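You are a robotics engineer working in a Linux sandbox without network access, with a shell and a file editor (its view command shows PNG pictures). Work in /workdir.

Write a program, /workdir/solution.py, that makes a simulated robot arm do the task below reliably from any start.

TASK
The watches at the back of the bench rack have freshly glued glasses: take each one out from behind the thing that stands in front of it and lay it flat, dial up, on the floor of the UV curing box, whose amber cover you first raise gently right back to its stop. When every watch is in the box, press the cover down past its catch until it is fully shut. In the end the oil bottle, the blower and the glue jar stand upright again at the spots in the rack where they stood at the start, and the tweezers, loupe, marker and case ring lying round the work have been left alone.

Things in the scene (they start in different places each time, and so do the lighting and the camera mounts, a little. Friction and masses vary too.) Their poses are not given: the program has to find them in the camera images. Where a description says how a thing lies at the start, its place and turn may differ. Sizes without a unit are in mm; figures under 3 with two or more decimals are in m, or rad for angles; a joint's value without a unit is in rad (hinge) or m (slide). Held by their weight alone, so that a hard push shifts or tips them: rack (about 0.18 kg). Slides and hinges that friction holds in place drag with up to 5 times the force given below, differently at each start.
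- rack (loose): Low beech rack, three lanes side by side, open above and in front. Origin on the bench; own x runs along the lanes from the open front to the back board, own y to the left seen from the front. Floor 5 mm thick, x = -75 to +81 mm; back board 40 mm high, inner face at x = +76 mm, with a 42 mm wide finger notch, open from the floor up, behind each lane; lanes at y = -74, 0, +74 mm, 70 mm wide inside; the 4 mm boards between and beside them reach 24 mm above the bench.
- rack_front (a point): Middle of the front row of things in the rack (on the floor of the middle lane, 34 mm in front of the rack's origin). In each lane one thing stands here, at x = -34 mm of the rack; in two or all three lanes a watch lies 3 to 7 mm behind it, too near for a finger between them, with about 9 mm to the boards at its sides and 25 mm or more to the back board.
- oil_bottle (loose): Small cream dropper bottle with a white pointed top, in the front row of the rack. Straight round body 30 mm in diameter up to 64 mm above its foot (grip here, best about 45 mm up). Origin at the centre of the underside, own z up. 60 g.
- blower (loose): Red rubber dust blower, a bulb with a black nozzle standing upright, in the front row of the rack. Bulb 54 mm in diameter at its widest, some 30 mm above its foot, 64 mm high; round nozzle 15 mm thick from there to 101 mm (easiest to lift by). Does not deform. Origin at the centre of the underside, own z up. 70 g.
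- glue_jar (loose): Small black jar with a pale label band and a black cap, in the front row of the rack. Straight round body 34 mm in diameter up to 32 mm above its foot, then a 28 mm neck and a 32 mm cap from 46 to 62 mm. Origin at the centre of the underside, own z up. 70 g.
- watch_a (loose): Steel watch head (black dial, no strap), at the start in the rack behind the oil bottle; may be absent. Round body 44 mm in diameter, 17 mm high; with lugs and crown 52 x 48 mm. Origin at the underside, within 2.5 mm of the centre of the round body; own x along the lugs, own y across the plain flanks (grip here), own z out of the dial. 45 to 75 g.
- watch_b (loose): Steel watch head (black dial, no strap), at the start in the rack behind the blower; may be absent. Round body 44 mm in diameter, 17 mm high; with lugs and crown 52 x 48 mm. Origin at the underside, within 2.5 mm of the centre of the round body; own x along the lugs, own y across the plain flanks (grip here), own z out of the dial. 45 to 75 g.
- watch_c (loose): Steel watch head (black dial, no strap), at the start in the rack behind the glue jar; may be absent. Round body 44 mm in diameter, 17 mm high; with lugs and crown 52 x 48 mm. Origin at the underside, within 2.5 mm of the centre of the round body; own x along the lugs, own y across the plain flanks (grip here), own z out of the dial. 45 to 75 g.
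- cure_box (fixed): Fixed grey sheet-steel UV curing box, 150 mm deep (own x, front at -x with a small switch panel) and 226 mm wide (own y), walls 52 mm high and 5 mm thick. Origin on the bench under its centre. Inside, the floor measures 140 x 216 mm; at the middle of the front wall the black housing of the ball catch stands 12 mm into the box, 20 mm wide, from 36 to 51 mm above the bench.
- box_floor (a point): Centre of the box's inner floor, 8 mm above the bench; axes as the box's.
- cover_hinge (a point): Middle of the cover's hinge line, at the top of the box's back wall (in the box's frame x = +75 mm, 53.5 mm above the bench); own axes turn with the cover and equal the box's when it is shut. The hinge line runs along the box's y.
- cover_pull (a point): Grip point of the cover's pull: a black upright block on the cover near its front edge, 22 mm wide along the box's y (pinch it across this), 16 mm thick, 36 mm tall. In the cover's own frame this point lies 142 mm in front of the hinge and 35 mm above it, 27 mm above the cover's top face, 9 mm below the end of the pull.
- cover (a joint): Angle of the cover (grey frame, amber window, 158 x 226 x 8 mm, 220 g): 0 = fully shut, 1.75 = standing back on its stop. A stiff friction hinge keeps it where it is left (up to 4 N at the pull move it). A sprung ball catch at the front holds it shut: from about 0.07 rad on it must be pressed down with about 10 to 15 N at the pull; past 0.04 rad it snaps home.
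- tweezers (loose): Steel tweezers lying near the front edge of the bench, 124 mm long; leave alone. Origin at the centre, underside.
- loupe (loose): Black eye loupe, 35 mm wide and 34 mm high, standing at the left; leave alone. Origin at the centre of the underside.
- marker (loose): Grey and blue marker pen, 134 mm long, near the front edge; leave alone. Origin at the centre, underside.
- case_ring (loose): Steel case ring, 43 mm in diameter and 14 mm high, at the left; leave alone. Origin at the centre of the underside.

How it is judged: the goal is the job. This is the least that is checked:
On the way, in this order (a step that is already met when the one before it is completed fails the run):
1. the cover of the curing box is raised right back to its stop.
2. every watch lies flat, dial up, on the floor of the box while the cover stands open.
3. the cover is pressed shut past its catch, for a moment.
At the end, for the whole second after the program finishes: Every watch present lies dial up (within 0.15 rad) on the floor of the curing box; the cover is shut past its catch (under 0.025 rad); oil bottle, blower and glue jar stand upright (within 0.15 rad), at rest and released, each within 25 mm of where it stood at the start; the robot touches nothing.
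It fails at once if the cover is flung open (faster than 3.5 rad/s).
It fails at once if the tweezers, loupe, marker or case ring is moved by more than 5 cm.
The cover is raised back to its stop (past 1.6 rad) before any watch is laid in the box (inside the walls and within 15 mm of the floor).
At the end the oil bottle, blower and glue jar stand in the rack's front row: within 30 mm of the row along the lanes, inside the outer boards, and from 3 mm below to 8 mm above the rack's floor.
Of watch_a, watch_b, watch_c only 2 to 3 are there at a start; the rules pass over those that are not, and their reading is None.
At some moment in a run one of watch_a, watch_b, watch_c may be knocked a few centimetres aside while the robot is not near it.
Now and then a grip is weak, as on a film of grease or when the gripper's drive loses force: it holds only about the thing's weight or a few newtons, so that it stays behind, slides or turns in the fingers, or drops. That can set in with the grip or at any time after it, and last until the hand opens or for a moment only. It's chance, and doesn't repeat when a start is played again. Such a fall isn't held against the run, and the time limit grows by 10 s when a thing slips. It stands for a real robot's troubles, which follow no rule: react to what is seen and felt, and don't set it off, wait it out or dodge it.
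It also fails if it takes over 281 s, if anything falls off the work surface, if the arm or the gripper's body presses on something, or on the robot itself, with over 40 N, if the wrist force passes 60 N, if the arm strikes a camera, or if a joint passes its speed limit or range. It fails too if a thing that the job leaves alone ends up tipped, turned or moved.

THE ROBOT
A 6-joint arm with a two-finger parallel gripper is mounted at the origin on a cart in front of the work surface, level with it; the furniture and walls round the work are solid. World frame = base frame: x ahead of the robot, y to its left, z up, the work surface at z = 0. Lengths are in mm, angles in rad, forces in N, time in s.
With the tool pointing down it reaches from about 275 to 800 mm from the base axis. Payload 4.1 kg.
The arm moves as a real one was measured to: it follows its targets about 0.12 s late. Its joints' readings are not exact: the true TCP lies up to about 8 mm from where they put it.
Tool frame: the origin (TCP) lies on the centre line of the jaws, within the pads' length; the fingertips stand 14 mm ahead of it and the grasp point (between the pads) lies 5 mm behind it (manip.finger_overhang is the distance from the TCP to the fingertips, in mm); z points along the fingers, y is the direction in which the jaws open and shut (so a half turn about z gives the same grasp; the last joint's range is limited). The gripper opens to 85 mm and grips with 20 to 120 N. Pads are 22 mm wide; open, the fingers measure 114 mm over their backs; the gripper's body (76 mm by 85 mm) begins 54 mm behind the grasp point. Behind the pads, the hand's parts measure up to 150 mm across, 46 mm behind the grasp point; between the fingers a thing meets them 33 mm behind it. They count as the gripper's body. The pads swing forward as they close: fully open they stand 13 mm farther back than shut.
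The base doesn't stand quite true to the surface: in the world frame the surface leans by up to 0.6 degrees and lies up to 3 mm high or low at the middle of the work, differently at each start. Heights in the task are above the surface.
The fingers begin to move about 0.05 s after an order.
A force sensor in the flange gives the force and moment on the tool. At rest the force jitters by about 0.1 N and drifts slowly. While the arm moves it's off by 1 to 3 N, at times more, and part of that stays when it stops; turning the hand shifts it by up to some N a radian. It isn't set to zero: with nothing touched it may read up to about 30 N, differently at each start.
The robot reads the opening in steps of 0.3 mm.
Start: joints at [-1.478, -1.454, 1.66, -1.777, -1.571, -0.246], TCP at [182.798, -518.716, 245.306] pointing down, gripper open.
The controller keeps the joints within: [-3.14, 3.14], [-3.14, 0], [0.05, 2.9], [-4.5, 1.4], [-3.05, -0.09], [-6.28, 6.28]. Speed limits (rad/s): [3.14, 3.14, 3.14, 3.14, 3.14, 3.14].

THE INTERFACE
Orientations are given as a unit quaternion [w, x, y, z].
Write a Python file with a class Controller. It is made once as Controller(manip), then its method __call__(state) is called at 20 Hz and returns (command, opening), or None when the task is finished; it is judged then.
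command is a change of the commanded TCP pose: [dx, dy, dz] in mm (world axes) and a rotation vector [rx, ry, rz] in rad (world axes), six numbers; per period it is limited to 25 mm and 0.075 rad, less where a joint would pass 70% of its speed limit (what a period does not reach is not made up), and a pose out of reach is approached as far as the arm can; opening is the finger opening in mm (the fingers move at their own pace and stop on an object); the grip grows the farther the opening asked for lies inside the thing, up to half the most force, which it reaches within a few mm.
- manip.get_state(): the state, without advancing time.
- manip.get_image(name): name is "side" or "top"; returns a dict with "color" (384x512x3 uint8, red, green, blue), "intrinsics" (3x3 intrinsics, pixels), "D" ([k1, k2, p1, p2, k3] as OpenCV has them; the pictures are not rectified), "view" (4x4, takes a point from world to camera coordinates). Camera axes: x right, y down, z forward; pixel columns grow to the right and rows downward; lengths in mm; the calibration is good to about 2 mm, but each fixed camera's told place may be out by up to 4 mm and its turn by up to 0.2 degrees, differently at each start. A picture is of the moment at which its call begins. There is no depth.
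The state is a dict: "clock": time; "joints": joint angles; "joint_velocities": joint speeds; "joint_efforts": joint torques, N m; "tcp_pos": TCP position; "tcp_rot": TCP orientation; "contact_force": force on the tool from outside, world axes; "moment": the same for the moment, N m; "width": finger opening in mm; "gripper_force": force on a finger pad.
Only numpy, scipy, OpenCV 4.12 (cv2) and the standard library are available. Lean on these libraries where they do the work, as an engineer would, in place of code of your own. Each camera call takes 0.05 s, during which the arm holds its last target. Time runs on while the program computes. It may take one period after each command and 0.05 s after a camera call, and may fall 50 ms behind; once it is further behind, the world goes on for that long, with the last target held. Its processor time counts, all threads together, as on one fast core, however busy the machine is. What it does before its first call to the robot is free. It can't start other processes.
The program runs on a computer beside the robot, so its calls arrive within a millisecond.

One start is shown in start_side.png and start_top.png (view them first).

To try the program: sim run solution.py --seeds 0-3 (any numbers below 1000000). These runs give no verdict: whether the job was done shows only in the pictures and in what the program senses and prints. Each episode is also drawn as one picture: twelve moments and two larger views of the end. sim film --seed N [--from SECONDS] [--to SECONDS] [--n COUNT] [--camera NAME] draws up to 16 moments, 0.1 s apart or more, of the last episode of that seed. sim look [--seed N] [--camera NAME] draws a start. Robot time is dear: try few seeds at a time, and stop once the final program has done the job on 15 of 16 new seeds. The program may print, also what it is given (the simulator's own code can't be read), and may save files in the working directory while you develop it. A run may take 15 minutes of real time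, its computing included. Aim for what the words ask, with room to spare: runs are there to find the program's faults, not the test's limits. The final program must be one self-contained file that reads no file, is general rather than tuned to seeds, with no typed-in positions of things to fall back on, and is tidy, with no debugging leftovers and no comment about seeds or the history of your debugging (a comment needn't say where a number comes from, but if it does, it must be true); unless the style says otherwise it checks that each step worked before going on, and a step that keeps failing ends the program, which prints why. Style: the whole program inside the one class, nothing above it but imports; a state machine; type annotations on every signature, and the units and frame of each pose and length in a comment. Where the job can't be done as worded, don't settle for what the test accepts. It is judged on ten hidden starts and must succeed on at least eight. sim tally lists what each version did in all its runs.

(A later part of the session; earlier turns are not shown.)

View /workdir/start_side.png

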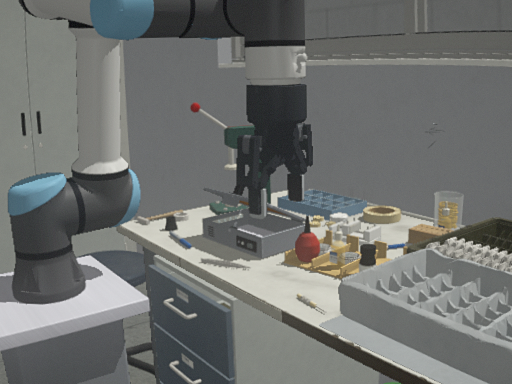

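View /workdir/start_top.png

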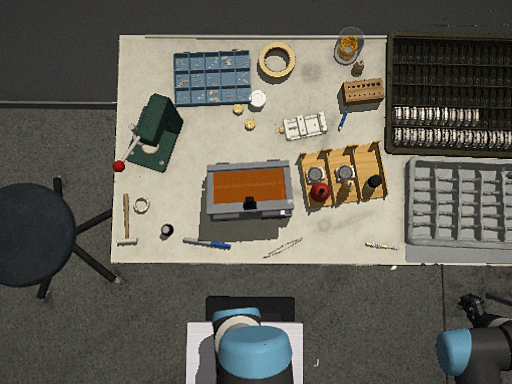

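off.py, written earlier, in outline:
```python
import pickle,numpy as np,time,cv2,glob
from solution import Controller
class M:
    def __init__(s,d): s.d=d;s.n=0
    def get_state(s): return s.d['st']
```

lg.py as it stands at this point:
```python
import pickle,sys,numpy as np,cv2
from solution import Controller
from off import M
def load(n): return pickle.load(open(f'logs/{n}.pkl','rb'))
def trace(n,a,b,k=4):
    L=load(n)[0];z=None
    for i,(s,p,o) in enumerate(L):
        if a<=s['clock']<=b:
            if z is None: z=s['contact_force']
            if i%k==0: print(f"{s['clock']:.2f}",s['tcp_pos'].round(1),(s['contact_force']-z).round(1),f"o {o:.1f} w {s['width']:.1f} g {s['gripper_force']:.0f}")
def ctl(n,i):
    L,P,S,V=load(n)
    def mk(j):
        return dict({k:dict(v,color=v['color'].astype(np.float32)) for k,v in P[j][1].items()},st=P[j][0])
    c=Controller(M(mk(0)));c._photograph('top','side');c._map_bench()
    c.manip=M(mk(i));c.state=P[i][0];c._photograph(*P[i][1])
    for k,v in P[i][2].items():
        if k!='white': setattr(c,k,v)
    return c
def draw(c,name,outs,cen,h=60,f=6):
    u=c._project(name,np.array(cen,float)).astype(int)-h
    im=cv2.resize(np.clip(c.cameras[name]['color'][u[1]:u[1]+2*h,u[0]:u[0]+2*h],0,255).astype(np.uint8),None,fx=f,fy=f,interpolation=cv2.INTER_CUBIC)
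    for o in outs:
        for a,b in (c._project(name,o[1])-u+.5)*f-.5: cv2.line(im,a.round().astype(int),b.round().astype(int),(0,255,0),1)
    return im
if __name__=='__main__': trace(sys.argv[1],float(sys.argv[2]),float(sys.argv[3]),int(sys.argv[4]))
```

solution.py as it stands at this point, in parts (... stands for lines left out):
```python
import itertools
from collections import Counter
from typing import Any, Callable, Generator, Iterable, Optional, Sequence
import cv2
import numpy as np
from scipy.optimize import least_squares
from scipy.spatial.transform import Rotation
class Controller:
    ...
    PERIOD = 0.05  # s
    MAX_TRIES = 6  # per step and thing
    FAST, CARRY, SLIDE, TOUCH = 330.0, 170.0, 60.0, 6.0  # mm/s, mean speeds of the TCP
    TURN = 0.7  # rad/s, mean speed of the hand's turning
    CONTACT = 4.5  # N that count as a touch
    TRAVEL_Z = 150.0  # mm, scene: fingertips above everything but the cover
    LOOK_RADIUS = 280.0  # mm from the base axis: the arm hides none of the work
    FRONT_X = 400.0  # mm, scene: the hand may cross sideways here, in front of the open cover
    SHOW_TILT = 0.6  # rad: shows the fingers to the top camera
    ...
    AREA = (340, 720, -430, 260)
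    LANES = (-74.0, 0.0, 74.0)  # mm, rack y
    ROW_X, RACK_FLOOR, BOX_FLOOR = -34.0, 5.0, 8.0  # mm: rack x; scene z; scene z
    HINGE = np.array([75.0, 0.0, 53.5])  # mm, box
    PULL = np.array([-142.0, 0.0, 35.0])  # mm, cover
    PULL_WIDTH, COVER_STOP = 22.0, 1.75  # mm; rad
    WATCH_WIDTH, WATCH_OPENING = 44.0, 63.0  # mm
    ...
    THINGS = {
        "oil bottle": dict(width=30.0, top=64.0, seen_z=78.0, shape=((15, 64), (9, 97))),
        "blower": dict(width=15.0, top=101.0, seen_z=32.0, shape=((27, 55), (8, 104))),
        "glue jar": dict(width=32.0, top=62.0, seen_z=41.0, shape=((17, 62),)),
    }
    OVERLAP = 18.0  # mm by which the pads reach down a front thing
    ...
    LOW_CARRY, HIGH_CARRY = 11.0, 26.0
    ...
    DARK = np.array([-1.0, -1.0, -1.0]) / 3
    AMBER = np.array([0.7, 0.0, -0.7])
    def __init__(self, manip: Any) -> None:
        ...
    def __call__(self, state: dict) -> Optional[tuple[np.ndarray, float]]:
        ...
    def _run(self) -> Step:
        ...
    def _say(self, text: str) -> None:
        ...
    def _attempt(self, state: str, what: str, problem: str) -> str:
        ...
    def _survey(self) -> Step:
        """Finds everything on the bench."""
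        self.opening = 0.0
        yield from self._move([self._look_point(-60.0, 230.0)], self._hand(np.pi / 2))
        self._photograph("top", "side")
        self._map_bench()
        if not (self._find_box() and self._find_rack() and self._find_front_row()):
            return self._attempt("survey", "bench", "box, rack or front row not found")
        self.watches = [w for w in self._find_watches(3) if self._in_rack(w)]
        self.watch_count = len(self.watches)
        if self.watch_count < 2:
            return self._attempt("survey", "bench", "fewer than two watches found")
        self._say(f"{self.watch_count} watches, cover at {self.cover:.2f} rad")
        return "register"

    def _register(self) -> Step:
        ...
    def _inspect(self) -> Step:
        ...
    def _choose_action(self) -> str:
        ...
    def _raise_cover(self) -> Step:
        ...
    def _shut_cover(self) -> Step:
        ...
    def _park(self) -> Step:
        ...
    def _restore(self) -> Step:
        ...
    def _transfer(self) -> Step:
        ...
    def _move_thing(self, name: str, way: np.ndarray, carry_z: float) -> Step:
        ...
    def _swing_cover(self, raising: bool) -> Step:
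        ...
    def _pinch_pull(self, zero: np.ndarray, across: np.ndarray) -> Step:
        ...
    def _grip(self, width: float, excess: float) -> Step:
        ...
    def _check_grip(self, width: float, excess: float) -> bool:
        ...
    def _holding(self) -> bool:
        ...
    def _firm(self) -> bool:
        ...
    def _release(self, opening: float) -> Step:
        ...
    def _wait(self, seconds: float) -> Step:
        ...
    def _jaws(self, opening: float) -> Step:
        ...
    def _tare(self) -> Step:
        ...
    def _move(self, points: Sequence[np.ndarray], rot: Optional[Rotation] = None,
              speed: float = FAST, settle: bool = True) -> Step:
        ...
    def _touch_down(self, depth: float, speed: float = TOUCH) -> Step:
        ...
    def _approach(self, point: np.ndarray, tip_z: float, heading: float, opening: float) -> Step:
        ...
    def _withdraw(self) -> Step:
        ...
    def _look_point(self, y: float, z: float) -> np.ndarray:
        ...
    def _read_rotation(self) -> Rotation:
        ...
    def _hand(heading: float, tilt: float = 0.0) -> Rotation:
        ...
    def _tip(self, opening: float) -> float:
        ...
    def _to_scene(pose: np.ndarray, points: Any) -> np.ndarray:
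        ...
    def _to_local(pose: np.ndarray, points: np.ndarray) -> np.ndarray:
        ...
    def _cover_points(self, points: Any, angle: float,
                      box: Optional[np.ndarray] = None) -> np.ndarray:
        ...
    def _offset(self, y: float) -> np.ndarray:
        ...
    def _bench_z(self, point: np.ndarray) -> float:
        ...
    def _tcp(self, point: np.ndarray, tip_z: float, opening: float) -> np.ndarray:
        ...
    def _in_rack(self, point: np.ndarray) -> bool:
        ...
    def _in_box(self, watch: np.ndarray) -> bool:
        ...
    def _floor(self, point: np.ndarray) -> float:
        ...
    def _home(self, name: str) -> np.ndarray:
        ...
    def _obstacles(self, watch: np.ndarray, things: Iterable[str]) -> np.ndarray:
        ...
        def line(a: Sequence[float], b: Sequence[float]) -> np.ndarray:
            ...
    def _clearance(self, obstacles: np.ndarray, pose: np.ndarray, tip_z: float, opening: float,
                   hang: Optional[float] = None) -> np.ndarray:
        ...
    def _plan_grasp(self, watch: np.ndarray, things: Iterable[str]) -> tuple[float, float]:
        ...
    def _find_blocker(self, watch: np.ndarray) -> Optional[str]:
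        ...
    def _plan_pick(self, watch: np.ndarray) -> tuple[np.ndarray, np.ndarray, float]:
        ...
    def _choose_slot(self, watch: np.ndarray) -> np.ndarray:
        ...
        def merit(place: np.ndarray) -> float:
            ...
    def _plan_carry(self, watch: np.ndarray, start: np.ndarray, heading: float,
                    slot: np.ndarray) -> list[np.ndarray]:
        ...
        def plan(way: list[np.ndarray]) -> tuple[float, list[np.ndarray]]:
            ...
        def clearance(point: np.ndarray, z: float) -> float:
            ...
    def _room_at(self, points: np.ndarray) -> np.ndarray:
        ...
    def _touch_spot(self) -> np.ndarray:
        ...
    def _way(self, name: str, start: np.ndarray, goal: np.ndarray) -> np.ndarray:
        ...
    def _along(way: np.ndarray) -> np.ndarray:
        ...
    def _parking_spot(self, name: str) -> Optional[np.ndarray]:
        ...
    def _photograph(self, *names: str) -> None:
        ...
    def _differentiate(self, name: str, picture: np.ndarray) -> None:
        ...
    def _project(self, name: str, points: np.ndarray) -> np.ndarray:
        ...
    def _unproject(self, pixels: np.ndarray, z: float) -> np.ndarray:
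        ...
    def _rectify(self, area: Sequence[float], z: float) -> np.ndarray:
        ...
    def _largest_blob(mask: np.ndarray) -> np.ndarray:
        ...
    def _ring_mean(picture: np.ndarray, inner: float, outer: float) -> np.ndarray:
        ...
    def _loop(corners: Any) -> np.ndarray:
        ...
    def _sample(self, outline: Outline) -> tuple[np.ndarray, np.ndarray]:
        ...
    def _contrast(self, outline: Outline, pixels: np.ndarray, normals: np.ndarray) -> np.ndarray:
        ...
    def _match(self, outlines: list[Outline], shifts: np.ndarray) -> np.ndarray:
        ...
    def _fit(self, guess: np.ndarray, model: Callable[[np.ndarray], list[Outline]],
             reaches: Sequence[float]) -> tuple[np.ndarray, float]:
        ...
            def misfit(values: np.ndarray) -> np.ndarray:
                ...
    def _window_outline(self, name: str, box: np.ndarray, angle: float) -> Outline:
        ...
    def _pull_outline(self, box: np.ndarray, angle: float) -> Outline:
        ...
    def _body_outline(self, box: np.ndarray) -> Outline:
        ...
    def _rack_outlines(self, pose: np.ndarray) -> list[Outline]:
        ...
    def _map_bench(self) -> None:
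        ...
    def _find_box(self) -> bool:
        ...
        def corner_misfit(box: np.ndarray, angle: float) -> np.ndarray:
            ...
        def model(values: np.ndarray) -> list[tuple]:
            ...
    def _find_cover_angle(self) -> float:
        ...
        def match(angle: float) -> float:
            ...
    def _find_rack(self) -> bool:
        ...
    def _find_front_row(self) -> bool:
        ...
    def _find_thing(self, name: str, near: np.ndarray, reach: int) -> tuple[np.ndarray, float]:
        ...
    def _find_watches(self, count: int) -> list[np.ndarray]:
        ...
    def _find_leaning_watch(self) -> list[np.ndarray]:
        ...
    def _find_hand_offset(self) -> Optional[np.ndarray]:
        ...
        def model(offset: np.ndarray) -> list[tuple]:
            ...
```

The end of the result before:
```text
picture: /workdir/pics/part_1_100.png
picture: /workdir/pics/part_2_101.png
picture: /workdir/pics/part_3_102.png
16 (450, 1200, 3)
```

```bash
cd /workdir; python3 - <<'E'
import re,cv2,numpy as np
F=re.findall(r'seed (\d+) drawn, picture: (\S+)',open('final1.txt').read());G=re.findall(r'picture: (\S+)',open('starts.txt').read())
T=[]
for (s,f),g in zip(F,G):
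    e=cv2.imread(f)[675:1125,:600];a=cv2.imread(g)[:450,:600]
    ge,ga=[cv2.cvtColor(x,cv2.COLOR_BGR2GRAY) for x in(e,a)]
    t=cv2.resize(np.dstack([ge,ge,ga])[125:320,140:490],None,fx=1.4,fy=1.4,interpolation=cv2.INTER_CUBIC);cv2.putText(t,s,(5,20),0,.7,(0,255,255),2);T.append(t)
cv2.imwrite('z.png',np.vstack([np.hstack(T[i:i+4]) for i in range(0,16,4)]))
E
```

View /workdir/z.png

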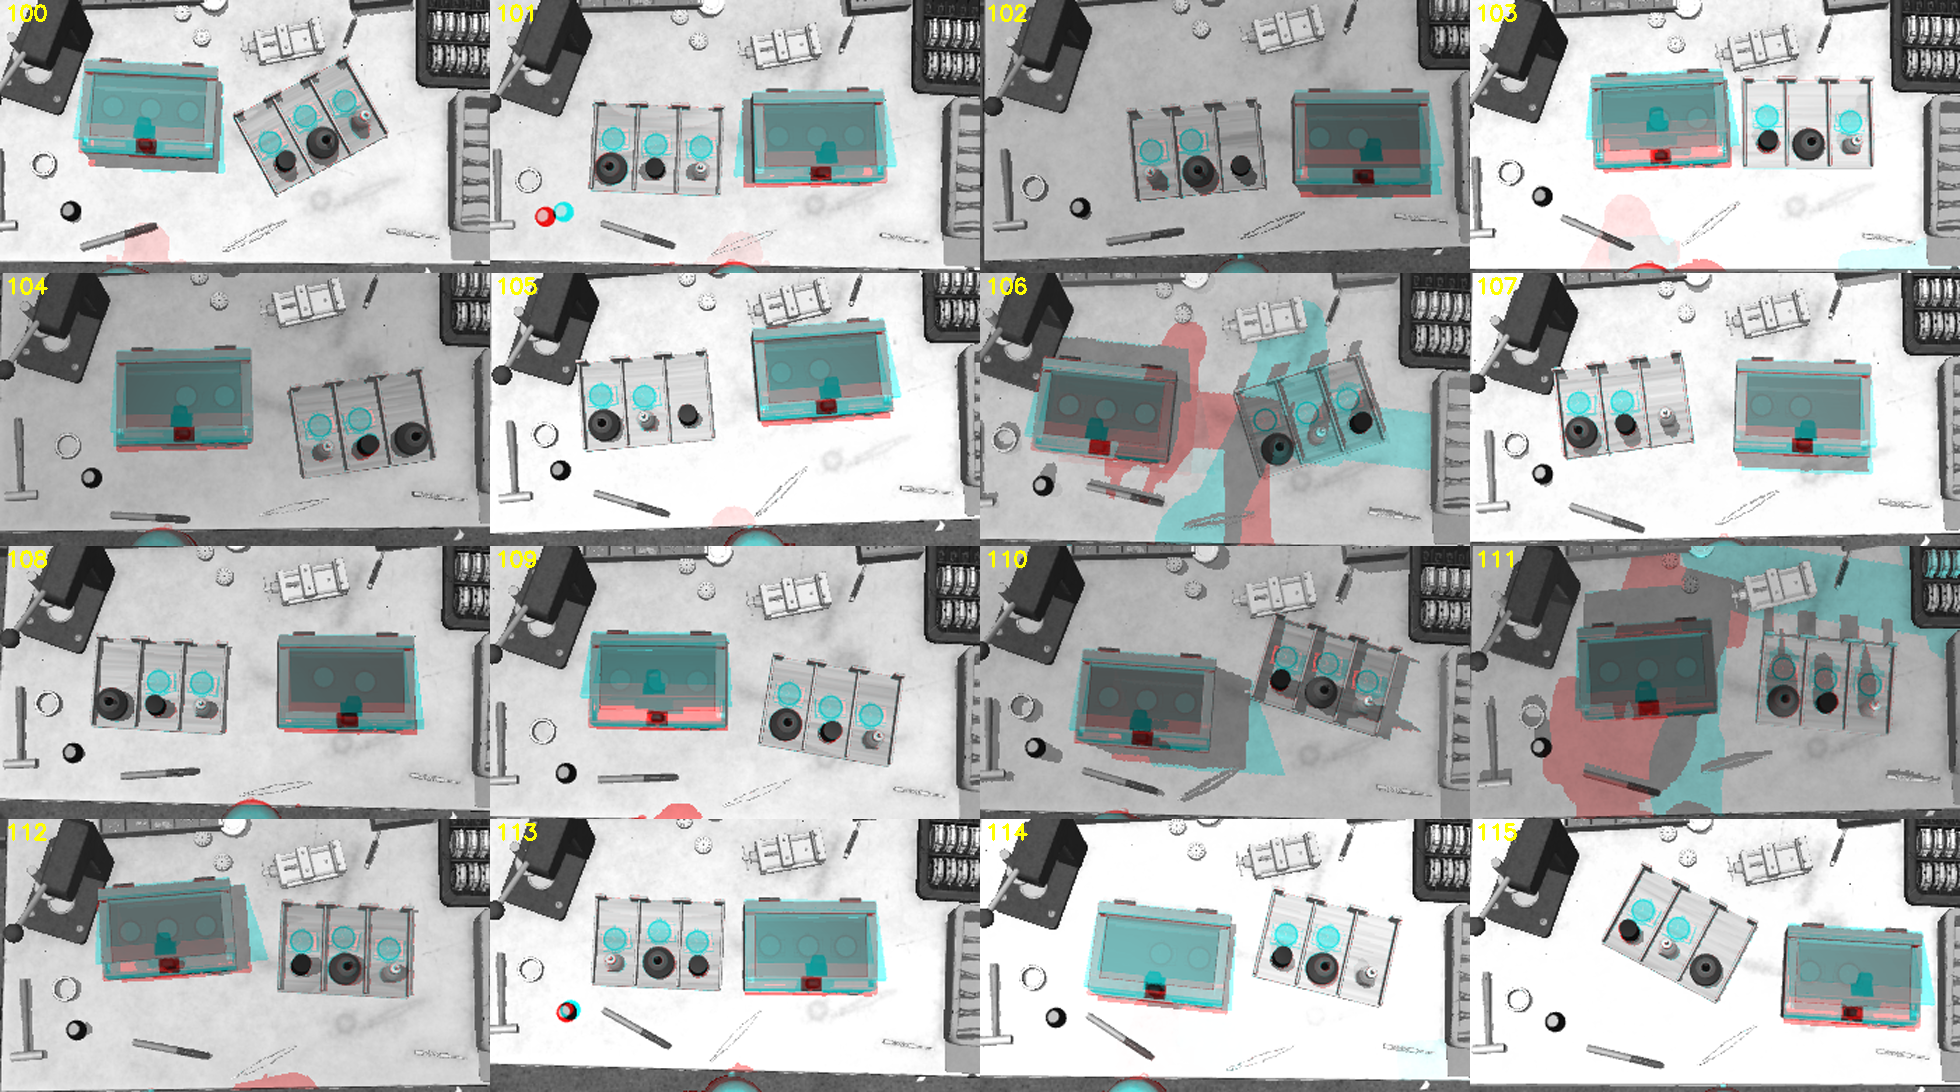

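```bash
cd /workdir; grep -A18 '^seed 101: ran' final1.txt | grep -e park -e restore -e transfer; grep -A18 '^seed 113: ran' final1.txt | grep -e park -e restore -e transfer
python3 - <<'E'
import re,cv2,numpy as np,glob,pickle,os
T=[]
for n in ('298_839','384_84','838_109','362_593','288_717','724_168','441_385','270_700','873_532'):
    P=pickle.load(open(f'old/{n}.pkl','rb'))[1]
    a,e=[np.clip(P[i][1]['top']['color'].astype(np.float32).mean(2),0,255).astype(np.uint8) for i in(0,-1)]
    t=cv2.resize(np.dstack([e,e,a])[120:275,125:415],None,fx=2.1,fy=2.1,interpolation=cv2.INTER_CUBIC);cv2.putText(t,n,(5,20),0,.7,(0,255,255),2);T.append(t)
cv2.imwrite('z1.png',np.vstack([np.hstack(T[i:i+3]) for i in range(0,9,3)]))
E
cat > sv.py <<'E'

import pickle as _pk
_C=Controller
class Controller(_C):
    def _map_bench(s):
        d={k:{a:b for a,b in v.items() if a!='slopes'} for k,v in s.cameras.items()};d['st']=s.state
        _pk.dump(d,open('/workdir/sv/%d_%d.pkl'%tuple(abs(s.state['contact_force'][:2]*100)),'wb'));super()._map_bench()
    def _register(s):
        yield
        return 'surveyed'
E
mkdir -p sv; cat solution.py sv.py > dev3.py; sim run dev3.py --seeds 16,18,101,113,200-235 | grep -c 'watches, cover'; ls sv | wc -l
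```

View /workdir/z1.png

```text
      29.0 s  park: oil bottle
      41.8 s  transfer: watch 1
      58.2 s  park: glue jar
      69.5 s  transfer: watch 2
      80.3 s  transfer: watch 2 (try 2)
      97.1 s  park: blower
     113.4 s  transfer: watch 3
     130.6 s  restore: blower
     146.2 s  restore: glue jar
     159.2 s  restore: oil bottle
      28.0 s  park: glue jar
      40.7 s  transfer: watch 1
      57.8 s  park: blower
      69.0 s  transfer: watch 2
      86.1 s  park: oil bottle
     102.2 s  transfer: watch 3
     119.3 s  restore: oil bottle
     134.8 s  restore: blower
     148.0 s  restore: glue jar
40
43
```

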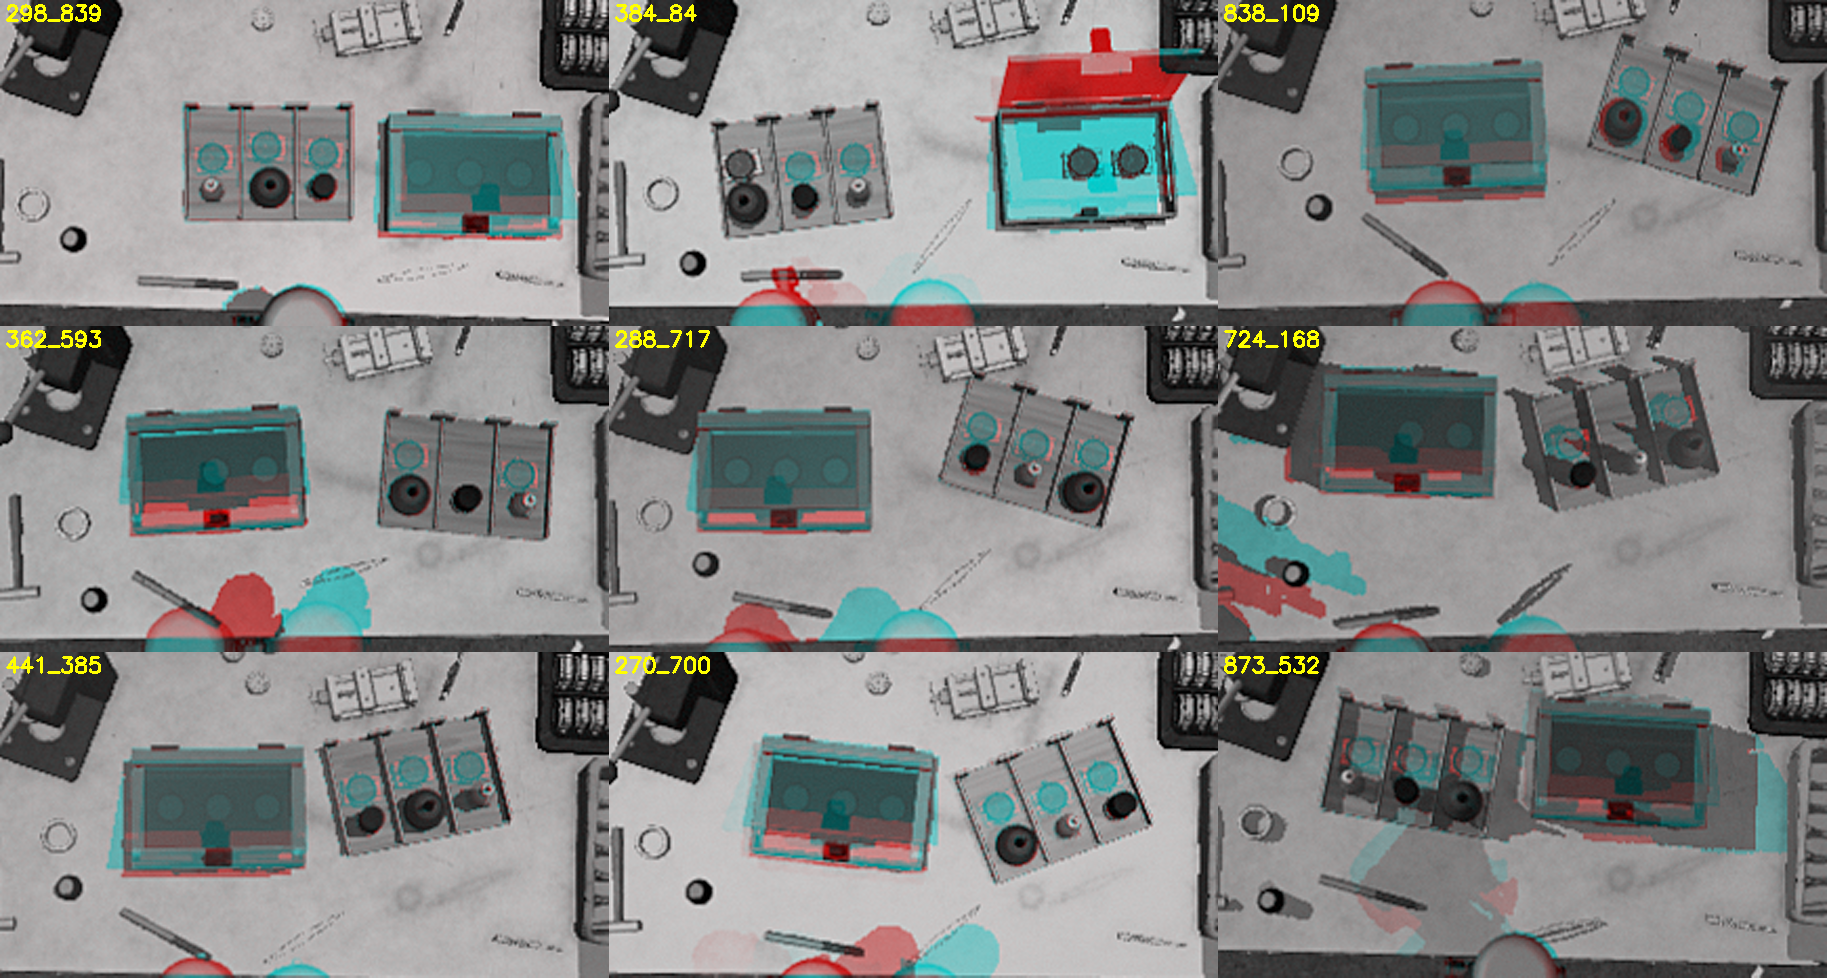

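```bash
cd /workdir; sim film --seed 101 --from 103 --to 109 --n 8 --camera side; cat > svl.py <<'E'
import pickle,glob,numpy as np,cv2,os
from solution import Controller
from off import M
np.set_printoptions(precision=2,suppress=True,linewidth=200)
class C(Controller):
    def _fit(s,*a):
        r=super()._fit(*a);s.sh.append(round(float(r[1]),2));return r
    def _say(s,t): pass
def mk(f):
    d=pickle.load(open(f,'rb'));c=C(M(d));c.sh=[];c._photograph('top','side');c._map_bench()
    c.ok=(bool(c._find_box()),bool(c._find_rack()),bool(c._find_front_row()));c.watches=[w for w in c._find_watches(3) if c._in_rack(w)];c.watch_count=len(c.watches);return c,d
FS=sorted(glob.glob('sv/*.pkl'))
if __name__=='__main__':
    for f in FS:
        c,d=mk(f);print(f,round(d['st']['clock'],1),c.ok,c.sh,c.box,round(c.cover,2),c.side_shift,c.rack,c.watch_count,[round(c._find_thing(k,v,10)[1],2) for k,v in c.things.items()])
    P=pickle.load(open('old/838_109.pkl','rb'))[1]
    for p in P[3:]: print(round(p[0]['clock']),p[2]['rack'],*p[2]['things'].values())
E
python3 svl.py
```

```text
picture: /workdir/pics/part_17_101.png
sv/102_9.pkl 2.6 (True, True, True) [0.77, 1.0] [588.91  57.63  -0.1 ] 0.34 [-1.8  -0.43] [ 548.92 -222.55   -0.07] 3 [0.98, 0.99, 0.83]
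sv/1055_230.pkl 2.6 (True, True, True) [0.9, 0.89] [520.19  98.85  -0.1 ] 0.32 [-0.38  0.29] [ 532.53 -221.47   -0.28] 3 [0.89, 0.97, 0.8]
sv/106_315.pkl 3.3 (False, True, True) [0.24, 1.0] [ 578.24 -167.52   -0.05] 0.09 [-6.73  5.77] [542.06 110.64   0.2 ] 3 [0.89, 0.99, 0.87]
sv/1083_319.pkl 2.6 (True, True, True) [0.8, 1.0] [ 518.32 -243.47    0.  ] 0.61 [-3.38  0.91] [563.82  29.74  -0.23] 3 [0.87, 0.98, 0.96]
sv/111_856.pkl 2.6 (True, True, True) [0.84, 1.0] [ 482.02 -273.19    0.07] 0.46 [-3.66 -1.97] [551.34 -12.97  -0.16] 3 [0.94, 0.98, 0.93]
sv/11_42.pkl 2.6 (True, True, True) [0.9, 1.0] [535.29   4.47  -0.03] 0.71 [-1.13  0.84] [ 542.91 -283.      0.3 ] 2 [0.95, 0.94, 0.73]
sv/121_346.pkl 2.6 (False, True, True) [0.23, 1.0] [ 558.49 -150.46    0.04] 0.36 [2.24 6.04] [542.06 110.66   0.2 ] 3 [0.88, 0.99, 0.88]
sv/132_341.pkl 4.7 (True, True, True) [0.57, 1.0] [ 552.68 -200.38    0.04] 0.34 [-4.17  1.66] [542.07 110.64   0.2 ] 3 [0.89, 0.98, 0.87]
sv/142_533.pkl 2.6 (True, True, True) [0.81, 1.0] [ 509.79 -236.24   -0.01] 0.45 [ 0.05 -1.94] [562.79  66.59   0.15] 2 [0.86, 0.98, 0.8]
sv/144_296.pkl 2.6 (True, True, True) [0.77, 0.93] [ 520.71 -234.84    0.01] 0.32 [-2.2  -1.06] [529.16 100.19   0.16] 2 [0.94, 0.97, 0.86]
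sv/172_211.pkl 2.6 (True, True, True) [0.76, 1.0] [ 510.05 -227.36    0.07] 0.53 [-0.49  2.12] [548.91 107.82   0.15] 3 [0.49, 0.96, 0.82]
sv/184_563.pkl 2.6 (True, True, True) [0.85, 1.0] [524.53  18.08  -0.09] 0.32 [-0.77  1.79] [ 552.74 -278.07   -0.3 ] 3 [0.89, 0.95, 0.72]
sv/199_646.pkl 2.6 (True, True, True) [0.86, 1.0] [571.09  67.85   0.01] 0.51 [-2.44 -0.91] [ 564.01 -217.24   -0.15] 2 [0.88, 0.98, 0.97]
sv/202_289.pkl 2.6 (True, True, True) [0.88, 1.0] [514.38  54.51   0.08] 0.33 [ 0.55 -1.37] [ 555.9  -225.8    -0.05] 3 [0.9, 0.97, 0.72]
sv/207_1443.pkl 2.6 (True, True, True) [0.77, 1.0] [ 526.76 -244.13   -0.05] 0.42 [0.58 5.04] [554.95  50.15   0.1 ] 3 [0.92, 0.97, 0.83]
sv/208_74.pkl 2.6 (True, True, True) [0.87, 1.0] [551.25  66.07   0.08] 0.52 [0.77 2.15] [ 513.25 -196.78   -0.05] 2 [0.96, 0.98, 0.81]
sv/24_920.pkl 2.6 (True, True, True) [0.79, 1.0] [ 575.38 -207.28   -0.01] 0.33 [0.7  1.27] [557.55  74.57   0.12] 2 [0.92, 0.97, 0.86]
sv/282_304.pkl 2.6 (True, True, True) [0.86, 1.0] [ 528.28 -170.52    0.08] 0.33 [-0.22  0.55] [542.37 105.64  -0.15] 2 [0.91, 0.98, 0.84]
sv/289_384.pkl 2.6 (True, True, True) [0.83, 1.0] [ 559.47 -243.5     0.08] 0.74 [-2.53 -3.52] [544.42  55.31  -0.4 ] 2 [0.9, 0.98, 0.87]
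sv/297_713.pkl 2.6 (True, True, True) [0.81, 1.0] [505.86 107.63  -0.08] 0.73 [ 2.5  -0.61] [ 523.34 -250.15   -0.19] 2 [0.95, 0.94, 0.79]
sv/32_475.pkl 2.6 (True, True, True) [0.89, 1.0] [520.66  11.95   0.  ] 0.5 [ 1.11 -0.25] [ 519.74 -268.09    0.28] 2 [0.91, 0.96, 0.91]
sv/351_420.pkl 2.6 (True, True, True) [0.9, 1.0] [487.89  39.39  -0.08] 0.4 [ 0.19 -0.15] [ 485.98 -279.64   -0.15] 2 [0.97, 0.94, 0.92]
sv/358_321.pkl 2.6 (True, True, True) [0.9, 1.0] [515.51  79.04  -0.06] 0.53 [-0.57 -2.77] [ 519.85 -216.67    0.19] 3 [0.91, 0.98, 0.9]
sv/364_162.pkl 2.6 (True, True, True) [0.81, 1.0] [527.82  20.54   0.02] 0.74 [-1.11 -0.33] [ 526.27 -249.75   -0.22] 2 [0.93, 0.97, 0.89]
sv/378_835.pkl 2.6 (True, True, True) [0.88, 1.0] [530.23  68.88   0.04] 0.62 [-0.61 -1.3 ] [ 522.62 -265.39   -0.1 ] 2 [0.91, 0.99, 0.85]
sv/386_1180.pkl 2.6 (True, True, True) [0.9, 1.0] [539.81  34.36  -0.09] 0.44 [1.18 0.73] [ 517.51 -241.62   -0.27] 3 [0.91, 0.98, 0.72]
sv/38_1040.pkl 2.6 (True, True, True) [0.94, 1.0] [542.19  63.34   0.06] 0.67 [3.25 0.84] [ 555.44 -247.     -0.38] 2 [0.87, 0.99, 0.75]
sv/3_257.pkl 2.6 (True, True, True) [0.8, 1.0] [ 542.85 -216.56    0.08] 0.64 [1.38 1.4 ] [530.15  65.38  -0.02] 3 [0.96, 0.98, 0.95]
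sv/422_99.pkl 2.6 (True, True, True) [0.8, 1.0] [ 574.46 -222.11    0.08] 0.4 [ 2.17 -1.5 ] [521.51  38.26   0.11] 2 [0.95, 0.99, 0.95]
sv/458_1353.pkl 2.6 (True, True, True) [0.9, 1.0] [491.16  45.78  -0.06] 0.56 [-1.   -1.49] [ 537.87 -230.63    0.3 ] 3 [0.94, 0.96, 0.89]
sv/466_188.pkl 2.6 (True, True, True) [0.72, 1.0] [ 487.76 -290.96    0.08] 0.62 [ 0.93 -4.36] [547.14 -15.83  -0.16] 2 [0.89, 0.97, 0.94]
sv/502_211.pkl 2.6 (True, True, True) [0.9, 0.9] [554.41 103.85   0.06] 0.38 [-0.59  0.68] [ 579.09 -240.74   -0.46] 3 [0.86, 0.95, 0.77]
sv/537_1462.pkl 2.6 (True, True, True) [0.81, 1.0] [ 536.12 -218.6     0.03] 0.46 [-0.52  0.82] [508.74  58.41  -0.02] 3 [0.94, 0.99, 0.92]
sv/546_627.pkl 2.6 (True, True, True) [0.76, 1.0] [ 552.43 -216.      0.05] 0.31 [-1.7  -0.75] [579.31 104.07   0.48] 3 [0.93, 0.99, 0.86]
sv/565_57.pkl 2.6 (True, True, True) [0.74, 1.0] [ 495.21 -286.81    0.03] 0.57 [-0.31 -2.16] [486.89  88.94   0.13] 3 [0.95, 0.98, 0.89]
sv/566_46.pkl 2.6 (True, True, True) [0.84, 1.0] [564.03  68.09   0.05] 0.51 [2.04 0.27] [ 558.76 -261.05    0.09] 2 [0.87, 0.99, 0.74]
sv/584_104.pkl 2.6 (True, True, True) [0.75, 1.0] [ 532.84 -196.92    0.02] 0.44 [-2.65 -0.26] [531.07  65.72  -0.02] 3 [0.94, 0.99, 0.93]
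sv/609_639.pkl 2.6 (True, True, True) [0.8, 1.0] [ 549.61 -230.76   -0.06] 0.49 [-0.86 -2.45] [544.18  37.68  -0.12] 3 [0.93, 0.99, 0.94]
sv/627_33.pkl 2.6 (True, True, True) [0.92, 1.0] [ 597.   -191.37   -0.09] 0.48 [-0.85  1.1 ] [562.17 102.32  -0.27] 3 [0.94, 0.96, 0.94]
sv/684_96.pkl 2.6 (True, True, True) [0.9, 1.0] [ 572.41 -190.7    -0.1 ] 0.52 [1.53 2.43] [564.28  84.91  -0.33] 2 [0.84, 0.94, 0.92]
sv/757_313.pkl 2.6 (True, True, True) [0.86, 1.0] [ 564.64 -220.36    0.1 ] 0.32 [-0.21  0.79] [563.89  55.14   0.27] 2 [0.79, 0.97, 0.94]
sv/872_227.pkl 2.6 (True, True, True) [0.83, 0.84] [ 557.27 -234.06    0.09] 0.4 [ 0.37 -0.35] [556.15  25.25   0.11] 3 [0.92, 0.99, 0.87]
sv/99_308.pkl 4.0 (False, True, True) [0.26, 1.0] [ 553.26 -162.33   -0.01] 0.35 [3.65 4.35] [542.05 110.66   0.2 ] 3 [0.88, 0.99, 0.87]
28 [ 546.79 -277.02   -0.32] [ 491.34 -334.67] [ 539.65 -195.1 ] [ 510.5  -265.38]
42 [ 546.74 -277.04   -0.32] [ 491.34 -334.67] [ 463.08 -157.15] [ 510.5  -265.38]
52 [ 546.77 -277.02   -0.32] [ 491.34 -334.67] [ 455.43 -142.01] [ 510.5  -265.38]
69 [ 546.78 -277.     -0.32] [ 491.34 -334.67] [ 454.43 -142.01] [ 510.5  -265.38]
80 [ 546.89 -277.13   -0.32] [ 491.34 -334.67] [ 454.43 -142.01] [ 445.21 -243.77]
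98 [ 546.89 -277.07   -0.32] [ 491.34 -334.67] [ 454.43 -142.01] [ 444.21 -244.77]
109 [ 547.06 -277.18   -0.32] [ 424.72 -312.63] [ 454.43 -142.01] [ 444.21 -244.77]
126 [ 547.05 -277.21   -0.32] [ 424.72 -310.63] [ 454.43 -142.01] [ 444.21 -244.77]
140 [ 550.19 -268.24   -0.32] [ 494.76 -325.9 ] [ 454.43 -142.01] [ 443.21 -244.77]
154 [ 550.17 -268.27   -0.32] [ 493.76 -326.9 ] [ 543.02 -186.28] [ 443.21 -244.77]
168 [ 550.18 -268.25   -0.32] [ 493.76 -326.9 ] [ 541.02 -187.28] [ 513.89 -256.55]
191 [ 550.2  -268.27   -0.32] [ 493.76 -326.9 ] [ 541.02 -187.28] [ 511.89 -255.55]
```

```bash
cd /workdir; python3 lg.py ../old/838_109 112 123 5; python3 - <<'E'
from svl import *
T=[]
for f in('121_346','172_211'):
    c,d=mk(f'sv/{f}.pkl');im=np.clip(d['top']['color'],0,255).astype(np.uint8);r,g,b=cv2.split(d['top']['color'])
    amber=(r-b>40)&(g<.66*r)&(g-b>.12*r);m=im.copy();m[amber]=(0,255,0)
    T.append(np.hstack([cv2.resize(x[120:250,160:400],None,fx=4,fy=4,interpolation=cv2.INTER_NEAREST) for x in(im,m)]));print(c.homes)
    u=c._project('top',np.r_[c.box[:2],80]).astype(int);print(d['top']['color'][u[1]-8,u[0]-30:u[0]+30:6].round().tolist())
cv2.imwrite('z.png',np.vstack(T)[...,::-1])
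P=pickle.load(open('old/838_109.pkl','rb'))[1];print(P[9][2]['watches'],P[9][2]['box'])
E
```

View /workdir/z.png

View /workdir/pics/part_17_101.png

```text
112.06 [ 538.4 -355.7   38.8] [-0.3  0.   0.3] o 63.0 w 63.0 g 0
112.31 [ 538.4 -355.6   37.3] [ 0.5 -0.1  0.4] o 63.0 w 63.0 g 0
112.56 [ 538.4 -355.7   35.8] [ 0.7 -0.5  0.6] o 63.0 w 63.0 g 0
112.81 [ 538.4 -355.7   34.3] [0.1 0.1 0.2] o 63.0 w 63.0 g 0
113.06 [ 538.4 -355.6   32.8] [0.8 0.2 0.1] o 63.0 w 63.0 g 0
113.31 [ 538.4 -355.7   31.3] [0.4 0.1 0.6] o 63.0 w 63.0 g 0
113.56 [ 538.4 -355.7   29.8] [0.4 0.1 0.1] o 63.0 w 63.0 g 0
113.81 [ 538.4 -355.7   28.3] [ 0.4 -0.3  0.2] o 63.0 w 63.0 g 0
114.06 [ 538.4 -355.7   26.8] [ 0.4 -0.4  0.3] o 63.0 w 63.0 g 0
114.31 [ 538.4 -355.7   25.3] [ 0.5 -0.1  0.4] o 63.0 w 63.0 g 0
114.56 [ 538.4 -355.7   23.8] [ 0.9 -0.4 -0.1] o 63.0 w 63.0 g 0
114.81 [ 538.4 -355.7   22.3] [0.4 0.5 0.2] o 63.0 w 63.0 g 0
115.06 [ 538.4 -355.7   20.8] [-0.2  0.1  0.1] o 63.0 w 63.0 g 0
115.31 [ 538.4 -355.6   19.3] [ 0.4 -0.3  0.4] o 63.0 w 63.0 g 0
115.56 [ 538.4 -355.7   17.8] [-0.1 -0.5  0.6] o 63.0 w 63.0 g 0
115.81 [ 538.4 -355.7   17.6] [-0.2 -0.3  0.8] o 63.0 w 63.0 g 0
116.06 [ 538.4 -355.7   22.9] [ 0.4 -0.3  0.5] o 63.0 w 63.0 g 0
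116.31 [ 538.4 -355.6   23.8] [ 0.4 -0.6 -0.1] o 60.0 w 63.0 g 0
116.56 [ 538.4 -355.6   23.8] [ 0.2 -0.7 -0.1] o 45.0 w 51.1 g 0
116.81 [ 538.6 -355.8   24.2] [0.1 0.4 4.8] o 35.0 w 42.1 g 60
117.06 [ 538.6 -355.8   24.2] [ 0.1 -0.   4.8] o 35.0 w 42.1 g 61
117.31 [ 538.2 -356.2   25.9] [ 0.3 -0.7 -0.9] o 35.0 w 42.1 g 61
117.56 [ 538.1 -356.4   26.5] [ 0.9 -0.4 -0.9] o 35.0 w 42.1 g 61
117.81 [ 538.  -356.3   36.8] [ 1.  -1.2 -1.5] o 35.0 w 42.1 g 61
118.06 [ 538.3 -356.5   60.7] [-0.   0.3  0.2] o 35.0 w 42.1 g 61
118.31 [ 538.9 -342.6   62.5] [ 0.1 -1.4 -0.2] o 35.0 w 42.1 g 61
118.56 [ 541.6 -298.2   62.8] [-0.1 -2.  -1.4] o 35.0 w 42.1 g 61
118.81 [ 545.  -239.2   63.1] [ 0.6 -0.9 -0.3] o 35.0 w 42.1 g 61
119.06 [ 548.1 -184.4   63.3] [ 0.5 -0.  -0.5] o 35.0 w 42.1 g 61
119.31 [ 549.8 -152.2   63.5] [ 0.4 -0.3  0.2] o 35.0 w 42.1 g 61
119.56 [ 549.6 -136.7   66.7] [-0.3  1.  -0.8] o 35.0 w 42.1 g 61
119.81 [ 549.9 -131.6   88.5] [ 0.9 -1.2 -0.7] o 35.0 w 42.1 g 61
120.06 [549.1 -88.8  90.6] [-0.7  0.  -0.2] o 35.0 w 42.1 g 61
120.31 [548.4 -47.4  90.9] [ 0.2  0.8 -1. ] o 35.0 w 42.1 g 61
120.56 [548.2 -43.5  90.8] [ 0.2 -0.4 -0.6] o 35.0 w 42.1 g 61
120.81 [548.4 -43.5  82.4] [-1.2 -0.6  1. ] o 35.0 w 42.1 g 61
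121.06 [548.3 -43.5  54. ] [ 0.1 -0.9 -0.5] o 35.0 w 42.1 g 61
121.31 [548.2 -43.5  42. ] [ 0.3 -0.4 -0.9] o 35.0 w 42.1 g 61
121.56 [548.2 -43.5  41.8] [-0.1 -0.2 -0.3] o 35.0 w 42.1 g 61
121.81 [548.3 -43.5  41.3] [ 0.2 -0.2 -0.1] o 35.0 w 42.1 g 61
122.06 [548.2 -43.5  39.8] [ 0.  -0.5 -0.7] o 35.0 w 42.1 g 61
122.36 [548.2 -43.5  38.1] [0.2 0.1 0.4] o 35.0 w 42.1 g 61
122.61 [548.2 -43.5  36.8] [0.1 0.2 0.1] o 35.0 w 42.1 g 61
122.86 [548.2 -43.5  35.3] [-0.2  0.4  0.2] o 35.0 w 42.1 g 61
{'oil bottle': array([-37.14, -74.38]), 'blower': array([-33.82,  69.88]), 'glue jar': array([-34.8 ,  -3.92])}
[[180.0, 175.0, 165.0], [61.0, 62.0, 66.0], [70.0, 72.0, 73.0], [84.0, 42.0, 1.0], [82.0, 43.0, 6.0], [80.0, 42.0, 6.0], [86.0, 47.0, 14.0], [86.0, 50.0, 20.0], [87.0, 54.0, 26.0], [93.0, 60.0, 36.0]]
{'oil bottle': array([-35.29, -75.83]), 'blower': array([-33.85,  74.99]), 'glue jar': array([-33.16,  -1.14])}
[[86.0, 46.0, 16.0], [79.0, 38.0, 7.0], [78.0, 42.0, 14.0], [81.0, 42.0, 12.0], [81.0, 42.0, 10.0], [84.0, 43.0, 14.0], [84.0, 44.0, 14.0], [84.0, 45.0, 18.0], [88.0, 43.0, 15.0], [86.0, 42.0, 12.0]]
[array([ 531.  , -349.  ,   -0.27]), array([539.  ,  28.  ,   0.05]), array([537.  ,  93.  ,   0.07])] [536.26  26.17   0.02]
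```

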